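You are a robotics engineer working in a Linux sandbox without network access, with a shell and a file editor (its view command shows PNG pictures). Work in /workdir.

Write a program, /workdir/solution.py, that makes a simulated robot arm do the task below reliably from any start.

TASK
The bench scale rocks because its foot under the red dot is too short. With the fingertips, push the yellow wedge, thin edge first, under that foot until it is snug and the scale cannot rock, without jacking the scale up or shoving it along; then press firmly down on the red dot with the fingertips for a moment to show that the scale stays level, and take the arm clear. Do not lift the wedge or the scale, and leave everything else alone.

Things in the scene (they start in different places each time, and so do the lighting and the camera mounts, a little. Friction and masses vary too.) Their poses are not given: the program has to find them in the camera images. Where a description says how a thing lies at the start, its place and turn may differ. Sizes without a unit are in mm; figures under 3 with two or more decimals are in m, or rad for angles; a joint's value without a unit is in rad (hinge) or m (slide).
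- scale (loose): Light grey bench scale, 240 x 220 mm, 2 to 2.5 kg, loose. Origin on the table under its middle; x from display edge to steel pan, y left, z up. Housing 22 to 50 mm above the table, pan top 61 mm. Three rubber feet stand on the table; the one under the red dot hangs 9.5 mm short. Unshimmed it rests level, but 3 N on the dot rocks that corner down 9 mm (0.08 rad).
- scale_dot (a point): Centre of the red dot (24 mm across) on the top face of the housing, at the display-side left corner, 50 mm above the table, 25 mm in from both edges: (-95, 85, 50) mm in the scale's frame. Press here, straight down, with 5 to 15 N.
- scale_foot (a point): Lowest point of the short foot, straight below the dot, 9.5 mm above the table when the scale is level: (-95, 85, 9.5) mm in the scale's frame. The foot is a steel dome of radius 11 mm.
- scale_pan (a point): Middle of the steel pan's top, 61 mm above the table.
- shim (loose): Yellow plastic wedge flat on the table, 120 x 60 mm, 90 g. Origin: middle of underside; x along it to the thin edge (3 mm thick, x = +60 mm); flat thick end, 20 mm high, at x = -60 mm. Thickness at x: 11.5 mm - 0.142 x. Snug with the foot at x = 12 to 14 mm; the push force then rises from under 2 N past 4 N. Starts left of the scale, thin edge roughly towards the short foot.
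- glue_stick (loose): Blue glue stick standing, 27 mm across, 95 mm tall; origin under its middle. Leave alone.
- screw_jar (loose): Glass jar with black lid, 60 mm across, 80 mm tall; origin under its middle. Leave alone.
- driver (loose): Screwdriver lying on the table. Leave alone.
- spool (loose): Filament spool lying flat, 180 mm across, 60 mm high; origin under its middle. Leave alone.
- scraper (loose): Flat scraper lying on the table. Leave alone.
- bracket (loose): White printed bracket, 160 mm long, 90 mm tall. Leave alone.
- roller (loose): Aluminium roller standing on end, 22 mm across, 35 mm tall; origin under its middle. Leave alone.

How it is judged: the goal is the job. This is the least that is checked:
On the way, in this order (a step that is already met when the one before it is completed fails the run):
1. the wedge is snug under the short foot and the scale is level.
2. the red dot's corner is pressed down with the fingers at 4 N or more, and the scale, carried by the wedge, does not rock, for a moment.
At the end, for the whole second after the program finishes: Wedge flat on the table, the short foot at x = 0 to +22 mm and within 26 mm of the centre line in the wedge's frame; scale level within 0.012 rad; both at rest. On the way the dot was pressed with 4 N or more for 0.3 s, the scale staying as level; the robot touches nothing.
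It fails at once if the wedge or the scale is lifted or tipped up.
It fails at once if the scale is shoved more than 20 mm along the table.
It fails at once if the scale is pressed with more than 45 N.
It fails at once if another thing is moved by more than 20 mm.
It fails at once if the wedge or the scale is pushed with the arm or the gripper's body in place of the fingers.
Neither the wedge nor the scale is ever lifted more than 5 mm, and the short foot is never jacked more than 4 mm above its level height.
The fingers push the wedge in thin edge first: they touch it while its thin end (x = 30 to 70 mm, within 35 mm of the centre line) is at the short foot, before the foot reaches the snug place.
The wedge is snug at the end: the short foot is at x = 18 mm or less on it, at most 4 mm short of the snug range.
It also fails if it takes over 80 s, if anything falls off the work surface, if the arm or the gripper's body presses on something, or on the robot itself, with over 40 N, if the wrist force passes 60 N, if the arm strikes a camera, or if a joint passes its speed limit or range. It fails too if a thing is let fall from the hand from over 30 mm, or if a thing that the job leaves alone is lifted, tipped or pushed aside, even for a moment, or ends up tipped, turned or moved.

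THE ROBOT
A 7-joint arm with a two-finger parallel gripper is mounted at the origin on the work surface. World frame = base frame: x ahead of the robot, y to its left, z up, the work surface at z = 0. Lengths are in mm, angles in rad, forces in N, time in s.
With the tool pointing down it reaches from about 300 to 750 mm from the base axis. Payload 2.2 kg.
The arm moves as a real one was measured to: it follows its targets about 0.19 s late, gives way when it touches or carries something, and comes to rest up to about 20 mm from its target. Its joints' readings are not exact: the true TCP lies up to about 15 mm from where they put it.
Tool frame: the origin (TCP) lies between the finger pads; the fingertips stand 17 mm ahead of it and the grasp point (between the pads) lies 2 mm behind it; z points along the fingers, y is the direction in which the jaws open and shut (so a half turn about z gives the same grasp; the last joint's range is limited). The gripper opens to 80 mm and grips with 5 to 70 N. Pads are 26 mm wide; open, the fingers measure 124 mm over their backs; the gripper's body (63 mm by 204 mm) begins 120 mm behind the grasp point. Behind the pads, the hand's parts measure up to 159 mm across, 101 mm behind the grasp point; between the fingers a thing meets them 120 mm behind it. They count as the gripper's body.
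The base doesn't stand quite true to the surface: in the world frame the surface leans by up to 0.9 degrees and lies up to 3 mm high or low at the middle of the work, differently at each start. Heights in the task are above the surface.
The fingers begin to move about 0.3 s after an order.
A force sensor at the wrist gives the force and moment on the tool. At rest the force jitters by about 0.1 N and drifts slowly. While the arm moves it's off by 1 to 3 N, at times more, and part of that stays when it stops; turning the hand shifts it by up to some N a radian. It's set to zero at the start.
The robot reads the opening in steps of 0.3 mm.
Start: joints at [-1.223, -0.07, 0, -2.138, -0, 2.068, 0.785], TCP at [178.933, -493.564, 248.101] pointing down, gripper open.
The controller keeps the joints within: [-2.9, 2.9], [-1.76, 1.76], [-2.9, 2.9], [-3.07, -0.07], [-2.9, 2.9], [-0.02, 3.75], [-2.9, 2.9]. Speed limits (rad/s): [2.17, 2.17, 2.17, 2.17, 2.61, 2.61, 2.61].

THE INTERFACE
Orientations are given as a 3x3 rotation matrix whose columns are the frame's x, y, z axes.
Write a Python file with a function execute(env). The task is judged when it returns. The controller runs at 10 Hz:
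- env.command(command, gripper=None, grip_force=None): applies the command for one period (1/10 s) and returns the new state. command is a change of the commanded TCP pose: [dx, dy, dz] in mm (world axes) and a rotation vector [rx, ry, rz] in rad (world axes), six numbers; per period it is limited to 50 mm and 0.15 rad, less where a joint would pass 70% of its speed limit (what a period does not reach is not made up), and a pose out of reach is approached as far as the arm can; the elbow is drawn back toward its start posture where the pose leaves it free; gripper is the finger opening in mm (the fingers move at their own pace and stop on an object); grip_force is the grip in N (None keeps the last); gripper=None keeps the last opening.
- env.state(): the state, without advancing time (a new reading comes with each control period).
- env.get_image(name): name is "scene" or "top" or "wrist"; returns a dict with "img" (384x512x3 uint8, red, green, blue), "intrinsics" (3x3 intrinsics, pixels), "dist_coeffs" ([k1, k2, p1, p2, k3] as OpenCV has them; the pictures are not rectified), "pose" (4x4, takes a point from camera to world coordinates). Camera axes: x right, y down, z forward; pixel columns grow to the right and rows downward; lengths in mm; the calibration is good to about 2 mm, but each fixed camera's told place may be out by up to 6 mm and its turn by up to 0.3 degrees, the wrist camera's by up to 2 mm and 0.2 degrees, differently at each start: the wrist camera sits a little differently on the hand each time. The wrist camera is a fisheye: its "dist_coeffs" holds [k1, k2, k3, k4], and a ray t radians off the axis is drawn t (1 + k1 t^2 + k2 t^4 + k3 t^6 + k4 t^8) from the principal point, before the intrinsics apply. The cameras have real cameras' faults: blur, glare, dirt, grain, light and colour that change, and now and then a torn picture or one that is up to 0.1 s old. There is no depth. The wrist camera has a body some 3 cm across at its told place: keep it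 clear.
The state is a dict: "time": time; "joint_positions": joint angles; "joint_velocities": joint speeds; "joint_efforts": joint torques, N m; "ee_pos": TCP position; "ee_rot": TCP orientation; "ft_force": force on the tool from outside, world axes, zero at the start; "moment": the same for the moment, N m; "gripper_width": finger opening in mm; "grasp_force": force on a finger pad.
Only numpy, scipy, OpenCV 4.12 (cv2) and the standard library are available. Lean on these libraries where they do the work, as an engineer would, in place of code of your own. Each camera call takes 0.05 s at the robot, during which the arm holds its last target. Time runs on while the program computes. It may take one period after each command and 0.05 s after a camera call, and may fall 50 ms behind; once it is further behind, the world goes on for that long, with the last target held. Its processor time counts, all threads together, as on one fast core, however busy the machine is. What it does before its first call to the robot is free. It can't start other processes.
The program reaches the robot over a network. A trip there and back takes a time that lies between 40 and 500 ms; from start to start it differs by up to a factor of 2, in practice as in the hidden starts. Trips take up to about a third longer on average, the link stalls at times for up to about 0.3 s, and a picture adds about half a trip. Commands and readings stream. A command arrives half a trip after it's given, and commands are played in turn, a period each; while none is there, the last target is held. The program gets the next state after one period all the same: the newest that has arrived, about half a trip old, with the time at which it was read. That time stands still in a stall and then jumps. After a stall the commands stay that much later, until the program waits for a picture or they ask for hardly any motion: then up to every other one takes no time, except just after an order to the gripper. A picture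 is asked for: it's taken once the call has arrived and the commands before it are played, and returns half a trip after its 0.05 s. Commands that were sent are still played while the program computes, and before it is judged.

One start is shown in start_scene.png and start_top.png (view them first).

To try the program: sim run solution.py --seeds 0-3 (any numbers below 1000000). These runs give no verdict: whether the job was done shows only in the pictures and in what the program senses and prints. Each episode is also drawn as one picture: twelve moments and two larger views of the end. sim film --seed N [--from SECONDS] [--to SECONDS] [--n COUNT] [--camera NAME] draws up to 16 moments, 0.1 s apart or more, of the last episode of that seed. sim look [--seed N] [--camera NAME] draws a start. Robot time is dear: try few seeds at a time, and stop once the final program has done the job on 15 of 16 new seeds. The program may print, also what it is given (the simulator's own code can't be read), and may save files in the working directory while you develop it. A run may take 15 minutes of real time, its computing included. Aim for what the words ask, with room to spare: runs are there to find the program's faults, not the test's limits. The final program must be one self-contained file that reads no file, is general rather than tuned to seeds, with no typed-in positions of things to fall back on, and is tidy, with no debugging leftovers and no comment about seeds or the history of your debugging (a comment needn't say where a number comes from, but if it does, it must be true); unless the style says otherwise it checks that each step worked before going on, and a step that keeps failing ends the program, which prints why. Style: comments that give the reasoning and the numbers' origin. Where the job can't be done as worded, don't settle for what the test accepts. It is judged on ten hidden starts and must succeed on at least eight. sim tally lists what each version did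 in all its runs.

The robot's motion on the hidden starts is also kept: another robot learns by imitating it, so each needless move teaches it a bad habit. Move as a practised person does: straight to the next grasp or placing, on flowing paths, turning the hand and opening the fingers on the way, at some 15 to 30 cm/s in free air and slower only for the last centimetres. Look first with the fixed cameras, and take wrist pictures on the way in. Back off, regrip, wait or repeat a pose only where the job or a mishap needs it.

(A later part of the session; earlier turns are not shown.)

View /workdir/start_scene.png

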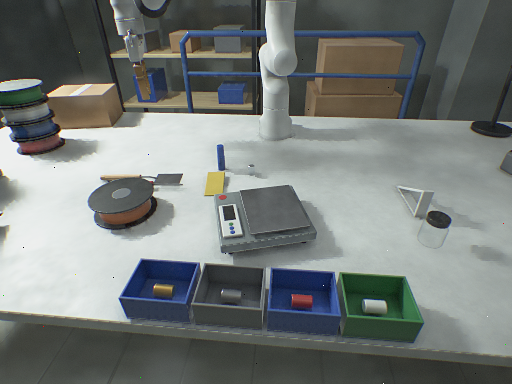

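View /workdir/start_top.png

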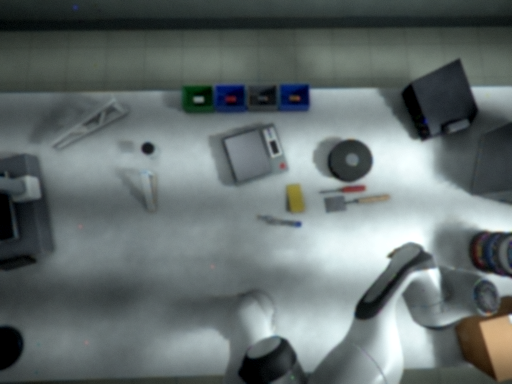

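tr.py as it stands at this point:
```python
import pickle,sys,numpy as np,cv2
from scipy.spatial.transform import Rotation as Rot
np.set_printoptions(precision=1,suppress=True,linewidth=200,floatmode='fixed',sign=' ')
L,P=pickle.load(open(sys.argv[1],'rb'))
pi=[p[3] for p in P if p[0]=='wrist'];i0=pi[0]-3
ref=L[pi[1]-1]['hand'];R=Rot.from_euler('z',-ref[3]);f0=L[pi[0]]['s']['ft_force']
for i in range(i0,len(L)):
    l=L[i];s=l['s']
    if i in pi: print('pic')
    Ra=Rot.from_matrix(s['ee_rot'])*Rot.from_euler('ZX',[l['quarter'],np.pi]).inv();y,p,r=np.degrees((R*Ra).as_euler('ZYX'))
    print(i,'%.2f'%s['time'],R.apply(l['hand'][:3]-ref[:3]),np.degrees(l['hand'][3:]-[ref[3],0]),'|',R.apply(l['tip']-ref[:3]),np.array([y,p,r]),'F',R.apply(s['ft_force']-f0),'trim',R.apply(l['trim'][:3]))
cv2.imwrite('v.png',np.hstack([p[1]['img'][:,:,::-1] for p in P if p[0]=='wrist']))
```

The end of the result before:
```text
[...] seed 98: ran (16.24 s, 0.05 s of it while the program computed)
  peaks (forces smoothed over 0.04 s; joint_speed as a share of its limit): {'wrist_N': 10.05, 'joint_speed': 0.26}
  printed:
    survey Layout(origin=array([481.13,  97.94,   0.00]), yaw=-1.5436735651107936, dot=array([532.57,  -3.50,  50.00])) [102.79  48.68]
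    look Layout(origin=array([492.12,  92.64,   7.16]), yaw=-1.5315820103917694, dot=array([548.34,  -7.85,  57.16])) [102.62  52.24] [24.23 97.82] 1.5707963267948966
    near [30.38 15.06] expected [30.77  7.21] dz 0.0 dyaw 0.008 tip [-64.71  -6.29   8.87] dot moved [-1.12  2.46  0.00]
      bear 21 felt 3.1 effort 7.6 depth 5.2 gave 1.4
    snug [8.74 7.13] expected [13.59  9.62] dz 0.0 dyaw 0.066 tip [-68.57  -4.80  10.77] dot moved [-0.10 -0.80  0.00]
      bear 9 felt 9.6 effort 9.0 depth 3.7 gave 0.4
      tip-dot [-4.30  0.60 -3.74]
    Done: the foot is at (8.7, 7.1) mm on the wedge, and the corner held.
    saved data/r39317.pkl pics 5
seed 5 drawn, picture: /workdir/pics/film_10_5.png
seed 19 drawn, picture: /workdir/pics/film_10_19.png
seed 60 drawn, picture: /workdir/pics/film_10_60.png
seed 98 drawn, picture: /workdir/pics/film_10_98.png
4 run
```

```bash
cd /workdir; sim tally; python3 tr.py data/r14888.pkl | cut -c1-140; cp v.png v1.png;  python3 tr.py data/r39317.pkl| cut -c1-140; cp v.png v2.png; python3 tr.py data/r09191.pkl >/dev/null;cp v.png v3.png; python3 tr.py data/r23876.pkl >/dev/null; python3 -c "
import cv2,numpy as np;cv2.imwrite('v.png',np.vstack([cv2.imread(f) for f in ('v1.png','v2.png','v3.png','v.png')]))"
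```

View /workdir/v.png

```text
version 1, probe.py: 2 runs, on seeds 0-1; peak wrist force 0 N, highest fall 0 mm, largest shift of a thing to be left alone 0 mm
version 2, exp1.py: 2 runs, on seeds 0-1; peak wrist force 10 N, highest fall 0 mm, largest shift of a thing to be left alone 0 mm
version 3, dev.py: 2 runs, on seeds 0-1; peak wrist force 11 N, highest fall 0 mm, largest shift of a thing to be left alone 0 mm
version 4, dev.py: 4 runs, on seeds 5,19,60,98; peak wrist force 11 N, highest fall 0 mm, largest shift of a thing to be left alone 0 mm
The program as it stands hasn't run.
35 4.33 [-102.9  -18.8  116.0] [ 14.5  14.3] | [-43.2 -37.4 140.3] [ 10.2  11.9   0.8] F [-0.2  0.1 -0.3] trim [ 0.0  0.0  0.0]
36 4.42 [-106.0  -18.1  112.1] [ 14.7  14.3] | [-63.6 -33.1 134.3] [ 11.8  12.4   0.6] F [-0.1  1.3  1.4] trim [ 0.0  0.0  0.0]
37 4.53 [-106.5  -18.0  109.9] [ 14.8  14.3] | [-79.6 -29.4 128.4] [ 13.0  12.9   0.4] F [-0.1  0.1  0.5] trim [ 0.0  0.0  0.0]
pic
38 5.05 [-106.1  -16.8  108.4] [ 15.2  14.3] | [-103.7  -19.7  107.7] [14.1 13.7 -0.1] F [ 0.0  0.0  0.0] trim [-0.3  0.2  0.1]
39 5.15 [-105.0  -14.0  103.0] [ 16.3  14.3] | [-103.7  -19.5  107.8] [14.1 13.7 -0.1] F [ 0.3 -0.0  0.2] trim [-0.6  0.3  0.3]
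40 5.25 [-104.2  -12.0   91.5] [ 17.1  14.3] | [-103.9  -19.1  108.3] [14.1 13.7 -0.0] F [ 0.5 -0.0  0.4] trim [-0.8  0.5  0.5]
41 5.35 [-103.8  -10.9   74.6] [ 17.5  14.3] | [-104.0  -18.7  108.6] [ 14.3  13.7   0.1] F [ 0.6 -0.4  0.7] trim [-1.1  0.7  0.6]
42 5.45 [-103.6  -10.4   55.6] [ 17.7  14.3] | [-103.8  -16.9  108.7] [ 15.2  13.8   0.4] F [ 0.2 -0.4  0.9] trim [-1.3  0.8  0.6]
43 5.55 [-103.5  -10.2   40.3] [ 17.8  14.3] | [-102.4  -14.3  106.3] [ 16.4  13.7   0.6] F [ 0.4 -0.3  1.0] trim [-1.5  0.9  0.6]
44 5.65 [-103.3  -10.1   28.4] [ 17.8  14.3] | [-100.2  -11.9   98.8] [ 17.3  13.6   0.6] F [ 0.6 -0.0  1.1] trim [-1.8  0.8  0.5]
45 5.75 [-103.2  -10.0   19.3] [ 17.8  14.3] | [-99.2  -9.8  85.7] [ 17.9  13.6   0.7] F [ 0.8 -0.4  1.3] trim [-2.2  0.7  0.4]
46 5.85 [-102.9   -9.9   12.1] [ 17.8  14.3] | [-99.4  -8.4  68.4] [ 18.3  13.7   0.7] F [ 0.8  0.6  0.3] trim [-2.7  0.5  0.4]
47 5.95 [-102.5   -9.7    6.6] [ 17.8  14.3] | [-99.7  -8.3  49.3] [ 18.5  13.8   0.5] F [ 1.2  0.1 -0.1] trim [-3.1  0.3  0.4]
48 6.05 [-101.7   -9.5    2.2] [ 17.8  14.3] | [-100.0   -9.0   32.5] [ 18.6  13.9   0.4] F [ 0.1  0.3 -0.6] trim [-3.5  0.1  0.4]
49 6.15 [-98.4  -8.4   0.0] [ 17.8  14.3] | [-100.8  -10.2   19.8] [ 18.6  14.1   0.2] F [ 0.6 -0.2 -0.4] trim [-3.8  0.0  0.4]
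50 6.25 [-94.3  -7.2   0.0] [ 17.5  14.1] | [-102.1  -11.6   11.6] [18.5 14.5 -0.0] F [ 0.3 -0.4  0.1] trim [-4.0  0.0  0.4]
51 6.35 [-88.2  -5.8   0.0] [ 16.4  13.2] | [-102.7  -12.3    6.2] [18.4 14.8 -0.2] F [ 0.4 -0.0  0.1] trim [-4.1  0.2  0.4]
52 6.45 [-81.5  -4.5   0.0] [ 15.1  12.1] | [-102.4  -12.4    2.6] [18.3 14.9 -0.2] F [ 0.4 -0.2 -0.1] trim [-4.1  0.5  0.4]
53 6.55 [-74.8  -3.2   0.0] [ 13.9  11.1] | [-100.8  -11.7    0.3] [18.1 14.9 -0.3] F [ 0.1 -0.3 -0.4] trim [-4.1  0.7  0.4]
54 6.65 [-68.0  -2.2   0.0] [ 12.6  10.1] | [-97.5  -9.5  -0.6] [17.9 14.7 -0.2] F [ 0.5  0.2  0.5] trim [-4.1  1.0  0.6]
55 6.75 [-61.2  -1.3   0.0] [ 11.3   9.1] | [-92.6  -6.1  -1.5] [17.4 14.2 -0.1] F [ 0.3 -0.1  0.5] trim [-4.1  1.1  0.6]
56 6.85 [-54.5  -0.5   0.0] [ 10.1   8.1] | [-86.7  -2.7  -1.8] [16.0 13.2 -0.2] F [ 0.5  0.4  1.2] trim [-4.1  1.0  0.8]
57 6.95 [-47.6   0.1   0.0] [ 8.8  7.1] | [-80.2  -0.3  -1.7] [14.5 11.8 -0.2] F [ 0.2  0.2 -0.2] trim [-4.0  0.7  1.0]
58 7.05 [-40.8   0.5   0.0] [ 7.5  6.1] | [-73.9   0.7  -1.6] [13.1 10.6 -0.2] F [ 0.2  0.7  0.7] trim [-4.0  0.4  1.1]
59 7.15 [-34.0   0.8   0.0] [ 6.3  5.0] | [-67.5   1.6  -1.5] [11.8  9.4 -0.2] F [-0.5 -0.4  0.1] trim [-3.9 -0.0  1.3]
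60 7.25 [-27.2   1.0   0.0] [ 5.0  4.0] | [-60.6   2.6  -1.3] [10.5  8.3 -0.2] F [ 0.6  0.4  0.7] trim [-3.9 -0.4  1.4]
61 7.35 [-20.4   1.0   0.0] [ 3.8  3.0] | [-53.6   3.4  -1.1] [ 9.2  7.3 -0.1] F [ 1.1 -0.4  0.2] trim [-3.8 -0.8  1.6]
62 7.45 [-14.5   0.8   0.0] [ 2.7  2.2] | [-46.7   3.9  -0.8] [ 8.0  6.3 -0.0] F [ 0.9  0.1  0.1] trim [-3.8 -1.1  1.7]
63 7.55 [-9.7  0.6  0.0] [ 1.8  1.4] | [-40.1   4.1  -0.5] [ 6.8  5.4  0.1] F [ 0.5  0.2 -0.1] trim [-3.8 -1.5  1.7]
64 7.65 [-5.8  0.4  0.0] [ 1.1  0.9] | [-33.6   3.9  -0.3] [ 5.6  4.5  0.1] F [ 0.2  0.0  0.0] trim [-3.8 -1.9  1.8]
65 7.75 [-2.7  0.2  0.0] [ 0.5  0.4] | [-26.5   2.5   0.1] [ 4.5  3.5 -0.2] F [ 0.7 -0.2  0.4] trim [-3.8 -2.2  1.8]
66 7.85 [-0.7  0.1  0.0] [ 0.1  0.1] | [-20.1   1.5   0.7] [ 3.5  2.7 -0.3] F [ 0.9  0.7  0.6] trim [-3.8 -2.3  1.8]
67 7.95 [ 0.0  0.0  0.0] [ 0.0  0.0] | [-14.7   0.8   1.2] [ 2.5  2.0 -0.3] F [ 0.7  0.6 -0.3] trim [-3.8 -2.4  1.7]
pic
68 8.49 [ 1.6 -0.3 -0.0] [-0.2  0.0] | [-3.1 -2.0  2.0] [ 0.4  0.5 -0.3] F [ 0.7  0.2  0.4] trim [-3.8 -2.2  1.6]
69 8.59 [ 4.1 -0.6 -0.0] [-0.6  0.0] | [-3.1 -2.1  2.0] [ 0.4  0.5 -0.3] F [ 0.9  0.2  0.4] trim [-3.7 -2.0  1.4]
70 8.69 [ 6.6 -1.0 -0.0] [-0.9  0.0] | [-3.1 -2.1  2.0] [ 0.4  0.5 -0.3] F [ 0.8  0.4  0.2] trim [-3.7 -1.7  1.2]
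71 8.79 [ 9.0 -1.4 -0.0] [-1.2  0.0] | [-3.0 -2.1  2.0] [ 0.4  0.5 -0.3] F [ 0.8  0.4  0.3] trim [-3.7 -1.5  1.0]
72 8.89 [11.5 -1.8 -0.0] [-1.6  0.0] | [-2.1 -2.3  2.0] [ 0.3  0.5 -0.3] F [ 0.6  0.3  0.2] trim [-3.5 -1.3  0.8]
73 8.99 [13.9 -2.2 -0.0] [-1.9  0.0] | [-0.5 -2.5  1.9] [ 0.1  0.4 -0.3] F [ 0.8  0.5  0.4] trim [-3.3 -1.1  0.6]
74 9.09 [16.4 -2.5 -0.0] [-2.3  0.0] | [ 1.0 -2.2  1.8] [-0.3  0.6 -0.2] F [ 0.9  0.4  0.8] trim [-3.2 -0.9  0.4]
75 9.19 [18.1 -2.8 -0.0] [-2.5  0.0] | [ 3.3 -2.1  1.4] [-0.6  0.7 -0.1] F [ 0.7  0.7  0.2] trim [-3.2 -0.7  0.2]
76 9.29 [18.1 -2.8 -0.0] [-2.5  0.0] | [ 6.2 -2.1  1.2] [-1.0  0.7 -0.1] F [ 0.8  0.6  0.3] trim [-3.2 -0.7  0.2]
77 9.39 [18.1 -2.8 -0.0] [-2.5  0.0] | [ 9.1 -2.2  0.9] [-1.3  0.6 -0.1] F [ 0.7  0.5  0.6] trim [-3.2 -0.7  0.2]
78 9.49 [18.1 -2.8 -0.0] [-2.5  0.0] | [11.7 -2.4  0.8] [-1.7  0.6 -0.1] F [ 0.7  0.6  0.6] trim [-3.2 -0.7  0.2]
79 9.59 [18.1 -2.8 -0.0] [-2.5  0.0] | [13.8 -2.7  0.7] [-1.9  0.6 -0.1] F [ 0.7  0.2  0.4] trim [-3.2 -0.7  0.2]
80 9.69 [18.1 -2.8 -0.0] [-2.5  0.0] | [15.8 -3.1  0.6] [-2.1  0.5 -0.1] F [ 0.6  0.8  1.0] trim [-3.2 -0.7  0.2]
81 9.79 [18.1 -2.8 -0.0] [-2.5  0.0] | [17.1 -3.3  0.6] [-2.2  0.4 -0.2] F [-0.4  0.9  0.3] trim [-3.2 -0.7  0.2]
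82 9.89 [18.1 -2.8 -0.0] [-2.5  0.0] | [17.5 -3.4  0.6] [-2.2  0.4 -0.2] F [-1.2  1.0  0.3] trim [-3.2 -0.7  0.2]
83 9.99 [18.1 -2.8 -0.0] [-2.5  0.0] | [17.8 -3.5  0.6] [-2.2  0.4 -0.2] F [-1.3  1.0  0.3] trim [-3.2 -0.7  0.2]
84 10.09 [18.1 -2.8 -0.0] [-2.5  0.0] | [17.8 -3.5  0.6] [-2.2  0.4 -0.2] F [-1.2  1.1  0.3] trim [-3.2 -0.7  0.2]
85 10.19 [18.1 -2.8 -0.0] [-2.5  0.0] | [17.8 -3.5  0.6] [-2.2  0.4 -0.2] F [-1.3  1.2  0.2] trim [-3.2 -0.7  0.2]
86 10.29 [18.1 -2.8 -0.0] [-2.5  0.0] | [17.8 -3.5  0.6] [-2.2  0.4 -0.2] F [-1.3  1.1  0.4] trim [-3.2 -0.7  0.2]
87 10.39 [18.1 -2.8 -0.0] [-2.5  0.0] | [17.8 -3.5  0.6] [-2.2  0.4 -0.2] F [-1.2  1.1  0.1] trim [-3.2 -0.7  0.2]
88 10.49 [18.1 -2.8 -0.0] [-2.5  0.0] | [17.8 -3.5  0.6] [-2.2  0.4 -0.2] F [-1.3  1.1  0.3] trim [-3.2 -0.7  0.2]
89 10.59 [18.1 -2.8 -0.0] [-2.5  0.0] | [17.8 -3.5  0.6] [-2.2  0.4 -0.2] F [-1.4  1.2  0.3] trim [-3.2 -0.7  0.2]
90 10.69 [18.1 -2.8 -0.0] [-2.5  0.0] | [17.9 -3.5  0.6] [-2.2  0.4 -0.2] F [-1.4  1.0  0.4] trim [-3.2 -0.7  0.2]
91 10.79 [18.1 -2.8 -0.0] [-2.5  0.0] | [18.0 -3.5  0.6] [-2.2  0.4 -0.2] F [-1.6  1.0  0.4] trim [-3.2 -0.7  0.2]
92 10.89 [18.1 -2.8 -0.0] [-2.5  0.0] | [18.2 -3.6  0.6] [-2.2  0.4 -0.2] F [-1.9  1.1  0.4] trim [-3.2 -0.7  0.2]
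93 10.99 [18.1 -2.8 -0.0] [-2.5  0.0] | [18.3 -3.6  0.6] [-2.2  0.4 -0.2] F [-1.9  1.1  0.4] trim [-3.2 -0.7  0.2]
94 11.09 [18.1 -2.8 -0.0] [-2.5  0.0] | [18.4 -3.6  0.6] [-2.2  0.3 -0.2] F [-2.1  1.3  0.4] trim [-3.2 -0.7  0.2]
95 11.19 [18.1 -2.8 -0.0] [-2.5  0.0] | [18.5 -3.6  0.5] [-2.2  0.3 -0.2] F [-2.2  1.2  0.5] trim [-3.2 -0.7  0.2]
96 11.29 [18.1 -2.8 -0.0] [-2.5  0.0] | [18.6 -3.6  0.6] [-2.2  0.3 -0.2] F [-2.6  1.1  0.2] trim [-3.2 -0.7  0.2]
97 11.39 [18.1 -2.8 -0.0] [-2.5  0.0] | [18.7 -3.6  0.6] [-2.1  0.3 -0.2] F [-2.4  1.2  0.3] trim [-3.2 -0.7  0.2]
pic
98 12.01 [16.4 -2.7  1.7] [-2.5  0.0] | [18.0 -3.2  0.8] [-2.1  0.4 -0.0] F [ 1.0  0.3  0.1] trim [-3.2 -0.6  0.1]
99 12.11 [14.1 -2.7  8.3] [-2.5  0.0] | [18.0 -3.2  0.8] [-2.1  0.4 -0.0] F [ 1.2  0.2  0.1] trim [-3.2 -0.6  0.0]
100 12.21 [14.5 -3.1 20.1] [-2.5  0.0] | [18.0 -3.2  0.8] [-2.1  0.4 -0.0] F [ 1.0  0.3 -0.1] trim [-3.2 -0.5 -0.0]
101 12.31 [19.6 -4.5 35.0] [-2.5  0.0] | [17.9 -3.3  0.8] [-2.1  0.4 -0.0] F [ 1.2  0.1 -0.1] trim [-3.2 -0.5 -0.1]
102 12.41 [28.7 -6.7 48.6] [-2.5  0.0] | [16.7 -3.4  1.4] [-2.2  0.4  0.0] F [ 1.4  0.3 -0.4] trim [-3.3 -0.4 -0.1]
103 12.51 [40.5 -9.5 59.7] [-2.5  0.0] | [14.2 -3.5  4.5] [-2.2  0.4  0.0] F [ 0.9  0.8 -1.1] trim [-3.3 -0.4 -0.1]
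104 12.61 [ 54.4 -12.8  67.9] [-2.5  0.0] | [13.3 -5.0 11.6] [-2.2  0.3 -0.2] F [ 0.7  0.3 -0.7] trim [-3.2 -0.3 -0.1]
105 12.71 [ 69.0 -16.2  72.2] [-2.5  0.0] | [14.6 -5.9 23.7] [-2.2  0.2 -0.4] F [ 0.7  0.3 -0.7] trim [-3.1 -0.1 -0.1]
106 12.81 [ 81.8 -19.3  71.7] [-2.5  0.0] | [19.0 -5.4 39.3] [-2.4  0.3 -0.4] F [ 0.4  0.6 -0.1] trim [-3.0  0.2 -0.1]
107 12.91 [ 91.0 -21.5  66.3] [-2.5  0.0] | [28.6 -5.2 54.3] [-2.4  0.3 -0.4] F [-0.1  1.7  0.7] trim [-2.8  0.2 -0.2]
108 13.01 [ 94.9 -22.5  58.8] [-2.5  0.0] | [42.6 -5.9 66.0] [-2.4  0.3 -0.3] F [ 0.7  0.3 -0.1] trim [-2.5 -0.0 -0.6]
109 13.11 [ 96.0 -22.7  52.5] [-2.5  0.0] | [58.5 -7.7 73.1] [-2.4  0.4 -0.0] F [ 0.8  0.5  0.4] trim [-2.4 -0.5 -1.0]
110 13.21 [ 96.3 -22.8  47.6] [-2.5  0.0] | [ 74.3 -12.3  75.1] [-2.4  0.2 -0.2] F [ 1.0  0.4  1.0] trim [-2.4 -1.1 -1.4]
111 13.31 [ 96.4 -22.8  43.9] [-2.5  0.0] | [ 86.3 -16.0  72.5] [-2.4  0.2 -0.1] F [ 1.3  0.3  0.9] trim [-2.5 -1.6 -1.7]
112 13.41 [ 96.4 -22.8  41.0] [-2.5  0.0] | [ 93.2 -19.1  65.4] [-2.4  0.3  0.1] F [ 1.5  0.7  0.2] trim [-2.8 -2.0 -1.9]
113 13.51 [ 96.4 -22.8  40.0] [-2.5  0.0] | [ 95.8 -22.4  57.5] [-2.4  0.3  0.1] F [ 1.3  0.8 -0.0] trim [-2.9 -2.2 -2.0]
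114 13.61 [ 96.4 -22.8  40.0] [-2.5  0.0] | [ 96.6 -24.2  50.3] [-2.4  0.2  0.1] F [ 1.3  0.3 -0.0] trim [-2.9 -2.2 -2.0]
115 13.71 [ 96.4 -22.8  40.0] [-2.5  0.0] | [ 96.8 -24.8  44.5] [-2.4  0.2  0.1] F [ 1.3  0.2 -0.2] trim [-2.9 -2.2 -2.0]
116 13.81 [ 96.4 -22.8  40.0] [-2.5  0.0] | [ 96.3 -25.0  40.3] [-2.3  0.2  0.1] F [ 1.1  0.4  0.0] trim [-2.9 -2.2 -2.0]
117 13.91 [ 96.4 -22.8  40.0] [-2.5  0.0] | [ 96.0 -25.0  38.5] [-2.3  0.2  0.1] F [ 2.8 -1.6  6.4] trim [-2.9 -2.2 -2.0]
118 14.01 [ 96.4 -22.8  40.0] [-2.5  0.0] | [ 96.0 -25.0  38.5] [-2.3  0.2  0.1] F [ 2.4 -0.9  6.1] trim [-2.9 -2.2 -2.0]
119 14.11 [ 96.4 -22.8  40.0] [-2.5  0.0] | [ 96.1 -25.2  38.4] [-2.3  0.2  0.1] F [ 2.0 -0.0  6.9] trim [-2.9 -2.2 -2.0]
120 14.21 [ 96.4 -22.8  40.0] [-2.5  0.0] | [ 96.1 -25.3  38.3] [-2.3  0.2  0.0] F [ 1.6  0.6  8.2] trim [-2.9 -2.2 -2.0]
121 14.31 [ 96.4 -22.8  40.0] [-2.5  0.0] | [ 96.2 -25.3  38.2] [-2.2  0.1  0.1] F [ 1.0  0.2  9.3] trim [-2.9 -2.2 -2.0]
122 14.41 [ 96.4 -22.8  40.0] [-2.5  0.0] | [ 96.2 -25.3  38.2] [-2.2  0.0  0.1] F [ 1.1  0.2  9.0] trim [-2.9 -2.2 -2.0]
123 14.51 [ 96.4 -22.8  40.0] [-2.5  0.0] | [ 96.2 -25.3  38.2] [-2.4 -0.0  0.1] F [ 1.0  0.3  9.1] trim [-2.9 -2.2 -2.0]
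124 14.61 [ 96.4 -22.8  40.0] [-2.5  0.0] | [ 96.2 -25.3  38.2] [-2.5 -0.1  0.1] F [ 0.7  0.3  9.0] trim [-2.9 -2.2 -2.0]
125 14.71 [ 96.4 -22.8  42.4] [-2.5  0.0] | [ 96.2 -25.3  38.2] [-2.6 -0.1  0.2] F [ 0.7  0.5  9.0] trim [-2.9 -2.2 -2.0]
126 14.81 [ 96.4 -22.8  49.7] [-2.5  0.0] | [ 96.2 -25.3  38.2] [-2.6 -0.1  0.2] F [ 0.6  0.3  9.1] trim [-2.9 -2.2 -2.0]
127 14.91 [ 96.4 -22.8  61.9] [-2.5  0.0] | [ 96.2 -25.3  38.2] [-2.6 -0.1  0.2] F [ 0.6  0.5  9.1] trim [-2.9 -2.2 -2.0]
128 15.01 [ 96.4 -22.8  78.8] [-2.5  0.0] | [ 96.2 -25.1  38.4] [-2.6 -0.1  0.2] F [ 0.9  0.0  7.0] trim [-2.9 -2.2 -2.0]
129 15.11 [ 96.4 -22.8 100.0] [-2.5  0.0] | [ 95.9 -24.4  39.7] [-2.6 -0.0  0.3] F [ 1.2  0.6  0.1] trim [-2.9 -2.2 -2.0]
130 15.21 [ 96.4 -22.8 121.2] [-2.5  0.0] | [ 95.8 -24.2  42.8] [-2.5 -0.1  0.3] F [ 1.3  0.2 -0.8] trim [-2.9 -2.2 -2.0]
131 15.31 [ 96.4 -22.8 138.1] [-2.5  0.0] | [ 95.8 -24.4  51.4] [-2.5 -0.2 -0.1] F [ 1.0  0.5 -0.9] trim [-2.9 -2.2 -2.0]
132 15.41 [ 96.4 -22.8 150.3] [-2.5  0.0] | [ 95.3 -23.6  66.0] [-2.5 -0.3 -0.3] F [ 1.0  0.0 -0.3] trim [-2.9 -2.2 -2.0]
133 15.51 [ 96.4 -22.8 157.6] [-2.5  0.0] | [ 94.7 -22.6  85.9] [-2.5 -0.3 -0.4] F [ 1.4  1.2 -0.7] trim [-2.9 -2.2 -2.0]
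134 15.61 [ 96.4 -22.8 160.0] [-2.5  0.0] | [ 94.4 -22.1 108.5] [-2.5 -0.2 -0.4] F [ 1.4  0.6 -0.1] trim [-2.9 -2.2 -2.0]
32 3.90 [-100.0   -1.3  114.0] [-17.3  14.3] | [-67.5 -33.1 136.0] [-21.3  12.3   1.2] F [-1.0 -0.0  0.3] trim [ 0.0  0.0  0.0]
33 4.00 [-102.1    0.6  110.1] [-17.0  14.3] | [-81.1 -21.6 130.4] [-19.9  13.0   1.0] F [-0.3  0.2  0.3] trim [ 0.0  0.0  0.0]
34 4.10 [-102.5    0.9  107.8] [-17.0  14.3] | [-91.3 -13.2 125.0] [-18.9  13.5   0.7] F [-1.5  0.0  0.1] trim [ 0.0  0.0  0.0]
pic
35 4.61 [-101.0    2.1  106.4] [-16.9  14.3] | [-100.2   -2.5  106.7] [-17.2  13.6   0.0] F [ 0.0  0.0  0.0] trim [-0.1  0.2  0.2]
36 4.71 [-98.0   4.7 100.7] [-16.6  14.3] | [-100.2   -2.5  106.7] [-17.1  13.6   0.0] F [ 0.1 -0.2  0.5] trim [-0.3  0.6  0.3]
37 4.81 [-96.1   6.3  89.0] [-16.4  14.3] | [-100.3   -2.4  106.8] [-17.1  13.6   0.1] F [-0.1 -0.3  0.3] trim [-0.5  0.9  0.4]
38 4.91 [-95.1   7.1  72.4] [-16.4  14.3] | [-100.0   -1.5  107.3] [-17.2  13.6   0.1] F [-0.5 -0.6  0.8] trim [-0.7  1.3  0.5]
39 5.01 [-94.6   7.5  53.8] [-16.3  14.3] | [-98.8   0.6 107.3] [-17.0  13.7   0.3] F [-0.6 -0.1  1.5] trim [-0.9  1.5  0.5]
40 5.11 [-94.4   7.7  39.0] [-16.3  14.3] | [-96.1   3.0 103.0] [-16.5  13.8   0.6] F [-0.1 -0.1  0.9] trim [-1.1  1.7  0.4]
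41 5.21 [-94.2   7.7  27.6] [-16.3  14.3] | [-93.2   5.4  93.0] [-16.1  13.8   0.9] F [ 0.4 -0.7  1.8] trim [-1.4  1.8  0.3]
42 5.31 [-94.0   7.7  18.6] [-16.3  14.3] | [-91.1   6.9  77.1] [-15.8  13.8   1.0] F [-0.2 -0.6  0.8] trim [-1.7  1.8  0.3]
43 5.41 [-93.7   7.7  11.7] [-16.3  14.3] | [-92.0   7.2  58.4] [-15.7  14.1   0.9] F [ 0.1  0.3 -0.4] trim [-2.1  1.9  0.3]
44 5.51 [-93.3   7.5   6.3] [-16.3  14.3] | [-94.0   7.0  41.1] [-15.7  14.5   0.6] F [ 0.3 -1.2 -0.3] trim [-2.4  1.9  0.3]
45 5.61 [-92.4   7.3   2.0] [-16.3  14.3] | [-95.1   6.2  27.0] [-15.8  14.8   0.3] F [-0.3  0.2 -0.4] trim [-2.4  2.0  0.3]
46 5.71 [-89.0   6.3   0.0] [-16.3  14.3] | [-95.4   5.1  16.7] [-15.9  14.8   0.1] F [-0.1 -0.1 -0.4] trim [-2.3  2.1  0.3]
47 5.81 [-84.9   5.2   0.0] [-16.0  14.0] | [-95.4   4.3   9.8] [-16.0  14.8  -0.1] F [-0.4 -0.1  0.2] trim [-2.2  2.4  0.3]
48 5.91 [-78.9   4.0   0.0] [-14.8  13.0] | [-94.9   3.7   5.1] [-16.1  14.8  -0.2] F [ 0.0 -0.3 -0.2] trim [-2.0  2.7  0.3]
49 6.01 [-72.4   2.9   0.0] [-13.6  11.9] | [-93.5   3.0   2.0] [-16.1  14.7  -0.2] F [-0.5  0.0  0.4] trim [-1.9  3.1  0.3]
50 6.11 [-65.8   1.9   0.0] [-12.3  10.8] | [-90.3   2.3   0.8] [-16.1  14.6  -0.2] F [-0.0 -1.0  0.5] trim [-1.8  3.5  0.3]
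51 6.21 [-59.2   1.1   0.0] [-11.1   9.8] | [-84.3   2.3   0.6] [-15.5  13.9  -0.0] F [-0.4 -0.7  0.3] trim [-1.7  3.9  0.2]
52 6.31 [-52.6   0.4   0.0] [-9.9  8.7] | [-77.8   2.0   1.3] [-14.2  12.9  -0.1] F [-0.5 -0.6 -0.4] trim [-1.6  4.2  0.2]
53 6.41 [-46.0  -0.2   0.0] [-8.6  7.6] | [-71.5   2.8   3.0] [-13.2  11.9  -0.3] F [ 0.3 -0.1  0.5] trim [-1.6  4.4  0.0]
54 6.51 [-39.4  -0.6   0.0] [-7.4  6.5] | [-65.3   3.9   4.6] [-12.1  10.9  -0.3] F [-0.2 -0.1  0.8] trim [-1.6  4.4 -0.3]
55 6.61 [-32.8  -0.9   0.0] [-6.1  5.4] | [-59.0   4.1   5.4] [-10.9   9.8  -0.2] F [-0.5 -0.9  0.9] trim [-1.6  4.1 -0.7]
56 6.71 [-26.1  -1.0   0.0] [-4.9  4.3] | [-52.5   3.6   5.6] [-9.7  8.7 -0.2] F [-0.2 -0.6 -0.3] trim [-1.6  3.8 -1.3]
57 6.81 [-19.6  -1.0   0.0] [-3.7  3.2] | [-45.9   2.9   5.6] [-8.5  7.6 -0.2] F [-0.3 -0.4  0.8] trim [-1.7  3.5 -1.8]
58 6.91 [-14.0  -0.8   0.0] [-2.6  2.3] | [-39.3   2.3   5.5] [-7.3  6.5 -0.2] F [-0.2 -0.6  0.4] trim [-1.7  3.2 -2.4]
59 7.01 [-9.4 -0.6  0.0] [-1.8  1.6] | [-32.9   2.2   4.5] [-6.1  5.5 -0.2] F [ 0.0 -0.9  0.3] trim [-1.7  2.9 -2.9]
60 7.11 [-5.7 -0.4  0.0] [-1.1  0.9] | [-26.9   2.0   2.8] [-5.0  4.5 -0.3] F [-0.1 -0.0  1.4] trim [-1.7  2.6 -3.4]
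61 7.21 [-2.6 -0.2  0.0] [-0.5  0.4] | [-20.9   1.6   1.1] [-3.9  3.5 -0.4] F [ 0.2 -0.2  1.1] trim [-1.7  2.3 -3.7]
62 7.31 [-0.7 -0.1  0.0] [-0.1  0.1] | [-15.4   1.3  -0.0] [-2.9  2.6 -0.5] F [ 0.1 -0.8  0.5] trim [-1.7  2.0 -3.8]
63 7.41 [ 0.0  0.0  0.0] [ 0.0  0.0] | [-10.8   0.9  -0.7] [-2.1  1.9 -0.6] F [ 0.1 -0.7  0.4] trim [-1.7  1.8 -3.8]
pic
64 7.87 [ 1.7  0.2  0.0] [ 0.3  0.0] | [-1.0  0.9 -1.3] [-0.2  0.3 -0.6] F [ 0.0 -0.8  0.3] trim [-1.7  1.7 -3.7]
65 7.97 [ 4.1  0.5  0.0] [ 0.7  0.0] | [-1.0  1.0 -1.4] [-0.2  0.2 -0.6] F [-0.1 -0.6  0.2] trim [-1.7  1.6 -3.5]
66 8.07 [ 6.6  0.7  0.0] [ 1.2  0.0] | [-1.1  1.0 -1.4] [-0.2  0.2 -0.6] F [-0.1 -0.6  0.1] trim [-1.7  1.5 -3.4]
67 8.17 [ 9.0  1.0  0.0] [ 1.6  0.0] | [-0.9  1.0 -1.4] [-0.1  0.2 -0.6] F [ 0.0 -0.3  0.2] trim [-1.7  1.3 -3.3]
68 8.27 [ 11.4   1.3   0.0] [ 2.0  0.0] | [ 0.1  0.8 -1.4] [ 0.2  0.2 -0.6] F [-0.2 -0.3  0.4] trim [-1.6  1.2 -3.1]
69 8.37 [ 13.9   1.6   0.0] [ 2.5  0.0] | [ 2.0  0.5 -1.4] [ 0.7  0.3 -0.6] F [-0.0 -0.4 -0.1] trim [-1.6  1.1 -3.0]
70 8.47 [ 15.5   1.8   0.0] [ 2.8  0.0] | [ 4.4  0.3 -1.2] [ 1.1  0.3 -0.5] F [-0.2 -0.7  0.3] trim [-1.6  1.1 -2.9]
71 8.57 [ 15.5   1.8   0.0] [ 2.8  0.0] | [ 7.3  0.3 -1.0] [ 1.5  0.4 -0.5] F [ 0.2 -0.7 -0.0] trim [-1.6  1.1 -2.9]
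72 8.67 [ 15.5   1.8   0.0] [ 2.8  0.0] | [10.0  0.3 -0.7] [ 1.9  0.4 -0.4] F [ 0.4 -0.8  0.2] trim [-1.6  1.1 -2.9]
73 8.71 [ 15.5   1.8   0.0] [ 2.8  0.0] | [11.0  0.3 -0.5] [ 2.0  0.4 -0.4] F [ 0.2 -1.0 -0.2] trim [-1.6  1.1 -2.9]
74 8.87 [ 15.5   1.8   0.0] [ 2.8  0.0] | [13.9  0.5 -0.1] [ 2.4  0.3 -0.4] F [ 0.6 -0.9  0.3] trim [-1.6  1.1 -2.9]
75 8.97 [ 15.5   1.8   0.0] [ 2.8  0.0] | [ 15.0   0.8   0.1] [ 2.4  0.3 -0.3] F [ 0.8 -0.8  0.4] trim [-1.6  1.1 -2.9]
76 9.07 [ 15.5   1.8   0.0] [ 2.8  0.0] | [ 15.9   1.0   0.4] [ 2.4  0.3 -0.3] F [ 0.1 -0.6  0.3] trim [-1.6  1.1 -2.9]
77 9.17 [ 15.5   1.8   0.0] [ 2.8  0.0] | [ 17.2   1.3   0.7] [ 2.3  0.2 -0.2] F [-0.4 -1.3  0.5] trim [-1.6  1.1 -2.9]
78 9.27 [ 15.5   1.8   0.0] [ 2.8  0.0] | [ 18.4   1.3   0.9] [ 2.3  0.2 -0.2] F [-0.7 -0.8  0.3] trim [-1.6  1.1 -2.9]
79 9.37 [ 15.5   1.8   0.0] [ 2.8  0.0] | [ 18.5   1.3   0.9] [ 2.3  0.2 -0.2] F [-0.7 -1.0  0.4] trim [-1.6  1.1 -2.9]
80 9.47 [ 15.5   1.8   0.0] [ 2.8  0.0] | [ 18.5   1.3   0.9] [ 2.3  0.2 -0.2] F [-0.7 -1.0  0.4] trim [-1.6  1.1 -2.9]
81 9.57 [ 15.5   1.8   0.0] [ 2.8  0.0] | [ 18.5   1.3   0.9] [ 2.3  0.2 -0.2] F [-0.8 -1.0  0.3] trim [-1.6  1.1 -2.9]
82 9.67 [ 15.5   1.8   0.0] [ 2.8  0.0] | [ 18.5   1.3   0.9] [ 2.3  0.2 -0.2] F [-0.8 -1.1  0.4] trim [-1.6  1.1 -2.9]
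83 9.77 [ 15.5   1.8   0.0] [ 2.8  0.0] | [ 18.5   1.3   0.9] [ 2.3  0.2 -0.2] F [-0.8 -1.1  0.3] trim [-1.6  1.1 -2.9]
84 9.87 [ 15.5   1.8   0.0] [ 2.8  0.0] | [ 18.6   1.3   0.8] [ 2.3  0.2 -0.2] F [-1.0 -1.1  0.2] trim [-1.6  1.1 -2.9]
85 9.97 [ 15.5   1.8   0.0] [ 2.8  0.0] | [ 18.9   1.2   0.9] [ 2.3  0.2 -0.2] F [-1.3 -1.1  0.4] trim [-1.6  1.1 -2.9]
86 10.07 [ 15.5   1.8   0.0] [ 2.8  0.0] | [ 19.4   1.1   0.8] [ 2.3  0.2 -0.2] F [-1.7 -1.4  0.3] trim [-1.6  1.1 -2.9]
87 10.17 [ 15.5   1.8   0.0] [ 2.8  0.0] | [ 19.7   1.0   0.8] [ 2.3  0.2 -0.2] F [-2.2 -1.6  0.4] trim [-1.6  1.1 -2.9]
88 10.27 [ 15.5   1.8   0.0] [ 2.8  0.0] | [ 20.0   1.0   0.8] [ 2.3  0.1 -0.2] F [-2.4 -1.3  0.4] trim [-1.6  1.1 -2.9]
89 10.37 [ 15.5   1.8   0.0] [ 2.8  0.0] | [ 20.2   0.9   0.8] [ 2.3  0.1 -0.2] F [-2.7 -1.3  0.2] trim [-1.6  1.1 -2.9]
90 10.47 [ 15.5   1.8   0.0] [ 2.8  0.0] | [ 20.5   0.9   0.8] [ 2.3  0.1 -0.2] F [-3.0 -1.3  0.2] trim [-1.6  1.1 -2.9]
91 10.57 [ 15.5   1.8   0.0] [ 2.8  0.0] | [ 20.6   0.8   0.8] [ 2.3  0.1 -0.2] F [-3.1 -1.3  0.4] trim [-1.6  1.1 -2.9]
92 10.67 [ 15.5   1.8   0.0] [ 2.8  0.0] | [ 20.8   0.8   0.8] [ 2.3  0.1 -0.2] F [-3.2 -1.3  0.4] trim [-1.6  1.1 -2.9]
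93 10.77 [ 15.5   1.8   0.0] [ 2.8  0.0] | [ 20.9   0.8   0.8] [ 2.3  0.1 -0.2] F [-3.2 -1.3  0.2] trim [-1.6  1.1 -2.9]
pic
94 11.23 [ 13.9   1.6   1.7] [ 2.8  0.0] | [ 17.3   1.4   0.7] [ 2.6  0.2 -0.2] F [ 0.2 -0.8 -0.3] trim [-2.0  1.1 -2.9]
95 11.33 [ 11.6   1.3   8.4] [ 2.8  0.0] | [ 16.6   1.6   0.7] [ 2.7  0.2 -0.2] F [ 0.5 -0.6 -0.2] trim [-2.2  1.2 -3.0]
96 11.43 [ 12.0   1.7  20.1] [ 2.8  0.0] | [ 16.5   1.6   0.7] [ 2.7  0.2 -0.2] F [ 0.5 -0.8  0.0] trim [-2.3  1.2 -3.1]
97 11.53 [ 17.2   3.1  35.1] [ 2.8  0.0] | [ 15.9   1.7   0.7] [ 2.7  0.2 -0.2] F [ 1.0 -0.5 -0.0] trim [-2.4  1.2 -3.1]
98 11.63 [ 26.3   5.4  48.7] [ 2.8  0.0] | [ 13.8   2.7   1.5] [ 2.8  0.3 -0.1] F [ 0.5 -1.0 -0.7] trim [-2.4  1.2 -3.2]
99 11.73 [ 38.2   8.3  59.8] [ 2.8  0.0] | [ 11.7   4.3   6.2] [ 3.0  0.2  0.1] F [-1.0 -0.7 -1.2] trim [-2.4  1.1 -3.2]
100 11.83 [ 52.1  11.8  67.9] [ 2.8  0.0] | [ 12.2   4.7  16.2] [ 2.9  0.2  0.1] F [-0.0 -1.3 -1.0] trim [-2.3  0.8 -3.2]
101 11.93 [ 66.7  15.4  72.2] [ 2.8  0.0] | [ 16.4   6.5  30.9] [ 2.8  0.1  0.1] F [-0.6 -1.2 -0.2] trim [-2.4  0.5 -3.2]
102 12.03 [ 79.6  18.6  71.8] [ 2.8  0.0] | [ 25.6   9.0  47.1] [ 2.7 -0.0  0.2] F [ 0.2 -1.0 -0.1] trim [-2.4  0.1 -3.1]
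103 12.13 [ 88.8  20.9  66.4] [ 2.8  0.0] | [ 38.8  11.1  61.1] [ 2.6 -0.2  0.4] F [ 0.3 -0.8  0.6] trim [-2.4 -0.3 -3.1]
104 12.23 [ 92.8  21.9  58.9] [ 2.8  0.0] | [ 53.9  13.3  70.6] [ 2.5 -0.3  0.6] F [ 1.1 -0.5  0.6] trim [-2.3 -0.5 -3.1]
105 12.33 [ 93.9  22.2  52.5] [ 2.8  0.0] | [ 68.5  15.0  75.2] [ 2.5 -0.3  0.7] F [ 0.8 -0.6  1.1] trim [-2.3 -0.6 -3.3]
106 12.43 [ 94.2  22.3  47.7] [ 2.8  0.0] | [ 80.6  16.7  74.7] [ 2.4 -0.3  0.9] F [ 1.3 -1.1  0.8] trim [-2.3 -0.5 -3.6]
107 12.53 [ 94.3  22.3  43.9] [ 2.8  0.0] | [ 88.0  17.0  69.1] [ 2.4 -0.1  0.6] F [ 1.1 -0.6  0.3] trim [-2.4 -0.3 -3.9]
108 12.63 [ 94.3  22.3  41.0] [ 2.8  0.0] | [ 91.6  18.2  60.5] [ 2.4  0.0  0.6] F [ 1.6 -0.8  0.3] trim [-2.6  0.1 -4.0]
109 12.73 [ 94.3  22.3  40.0] [ 2.8  0.0] | [ 92.5  18.8  51.1] [ 2.5  0.1  0.6] F [ 0.3 -0.7 -0.6] trim [-2.6  0.5 -4.0]
110 12.83 [ 94.3  22.3  40.0] [ 2.8  0.0] | [ 92.6  18.7  43.6] [ 2.6  0.1  0.4] F [ 0.0 -1.1 -0.0] trim [-2.6  0.5 -4.0]
111 12.93 [ 94.3  22.3  40.0] [ 2.8  0.0] | [ 92.5  18.5  38.5] [ 2.6  0.1  0.3] F [-0.1 -1.1 -0.7] trim [-2.6  0.5 -4.0]
112 13.03 [ 94.3  22.3  40.0] [ 2.8  0.0] | [ 92.4  18.7  36.6] [ 2.6  0.1  0.3] F [ 0.5 -2.8  6.3] trim [-2.6  0.5 -4.0]
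113 13.13 [ 94.3  22.3  40.0] [ 2.8  0.0] | [ 92.4  18.7  36.8] [ 2.6  0.1  0.3] F [ 0.4 -2.7  5.0] trim [-2.6  0.5 -4.0]
114 13.23 [ 94.3  22.3  40.0] [ 2.8  0.0] | [ 92.4  18.7  36.7] [ 2.6  0.1  0.3] F [ 0.3 -2.5  5.7] trim [-2.6  0.5 -4.0]
115 13.33 [ 94.3  22.3  40.0] [ 2.8  0.0] | [ 92.4  18.6  36.5] [ 2.6  0.1  0.3] F [ 0.4 -2.4  7.7] trim [-2.6  0.5 -4.0]
116 13.43 [ 94.3  22.3  40.0] [ 2.8  0.0] | [ 92.4  18.5  36.3] [ 2.6  0.1  0.3] F [-0.3 -1.8  9.8] trim [-2.6  0.5 -4.0]
117 13.53 [ 94.3  22.3  40.0] [ 2.8  0.0] | [ 92.4  18.5  36.3] [ 2.6  0.1  0.3] F [-0.1 -1.9  9.9] trim [-2.6  0.5 -4.0]
118 13.63 [ 94.3  22.3  40.0] [ 2.8  0.0] | [ 92.4  18.5  36.3] [ 2.5  0.1  0.3] F [-0.1 -1.7 10.0] trim [-2.6  0.5 -4.0]
119 13.73 [ 94.3  22.3  40.0] [ 2.8  0.0] | [ 92.4  18.4  36.3] [ 2.5  0.0  0.2] F [-0.1 -1.8 10.0] trim [-2.6  0.5 -4.0]
120 13.83 [ 94.3  22.3  42.4] [ 2.8  0.0] | [ 92.4  18.5  36.3] [ 2.5  0.0  0.2] F [-0.3 -1.9  9.9] trim [-2.6  0.5 -4.0]
121 13.93 [ 94.3  22.3  49.7] [ 2.8  0.0] | [ 92.4  18.4  36.2] [ 2.5  0.0  0.2] F [-0.4 -1.7  9.9] trim [-2.6  0.5 -4.0]
122 14.03 [ 94.3  22.3  61.9] [ 2.8  0.0] | [ 92.4  18.5  36.3] [ 2.5  0.0  0.2] F [-0.3 -1.8  9.9] trim [-2.6  0.5 -4.0]
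123 14.13 [ 94.3  22.3  78.8] [ 2.8  0.0] | [ 92.6  19.1  37.1] [ 2.5 -0.0  0.3] F [-0.1 -2.1  1.9] trim [-2.6  0.5 -4.0]
124 14.23 [  94.3   22.3  100.0] [ 2.8  0.0] | [ 93.2  20.7  39.1] [ 2.5 -0.1  0.4] F [ 0.3 -1.1 -0.3] trim [-2.6  0.5 -4.0]
125 14.33 [  94.3   22.3  121.2] [ 2.8  0.0] | [ 93.4  21.4  44.7] [ 2.6  0.1  0.1] F [ 0.5 -1.3 -0.7] trim [-2.6  0.5 -4.0]
126 14.43 [  94.3   22.3  138.2] [ 2.8  0.0] | [ 93.6  22.7  56.3] [ 2.6  0.2 -0.2] F [ 0.4 -1.7 -0.5] trim [-2.6  0.5 -4.0]
127 14.53 [  94.3   22.3  150.3] [ 2.8  0.0] | [ 93.9  24.1  73.6] [ 2.6  0.3 -0.3] F [-0.3 -0.9  0.5] trim [-2.6  0.5 -4.0]
128 14.63 [  94.3   22.3  157.6] [ 2.8  0.0] | [ 94.0  24.9  95.1] [ 2.6  0.3 -0.3] F [ 0.4 -0.6  0.1] trim [-2.6  0.5 -4.0]
129 14.73 [  94.3   22.3  160.0] [ 2.8  0.0] | [  94.0   25.2  117.7] [ 2.6  0.3 -0.2] F [ 1.1 -0.7  1.0] trim [-2.6  0.5 -4.0]
```

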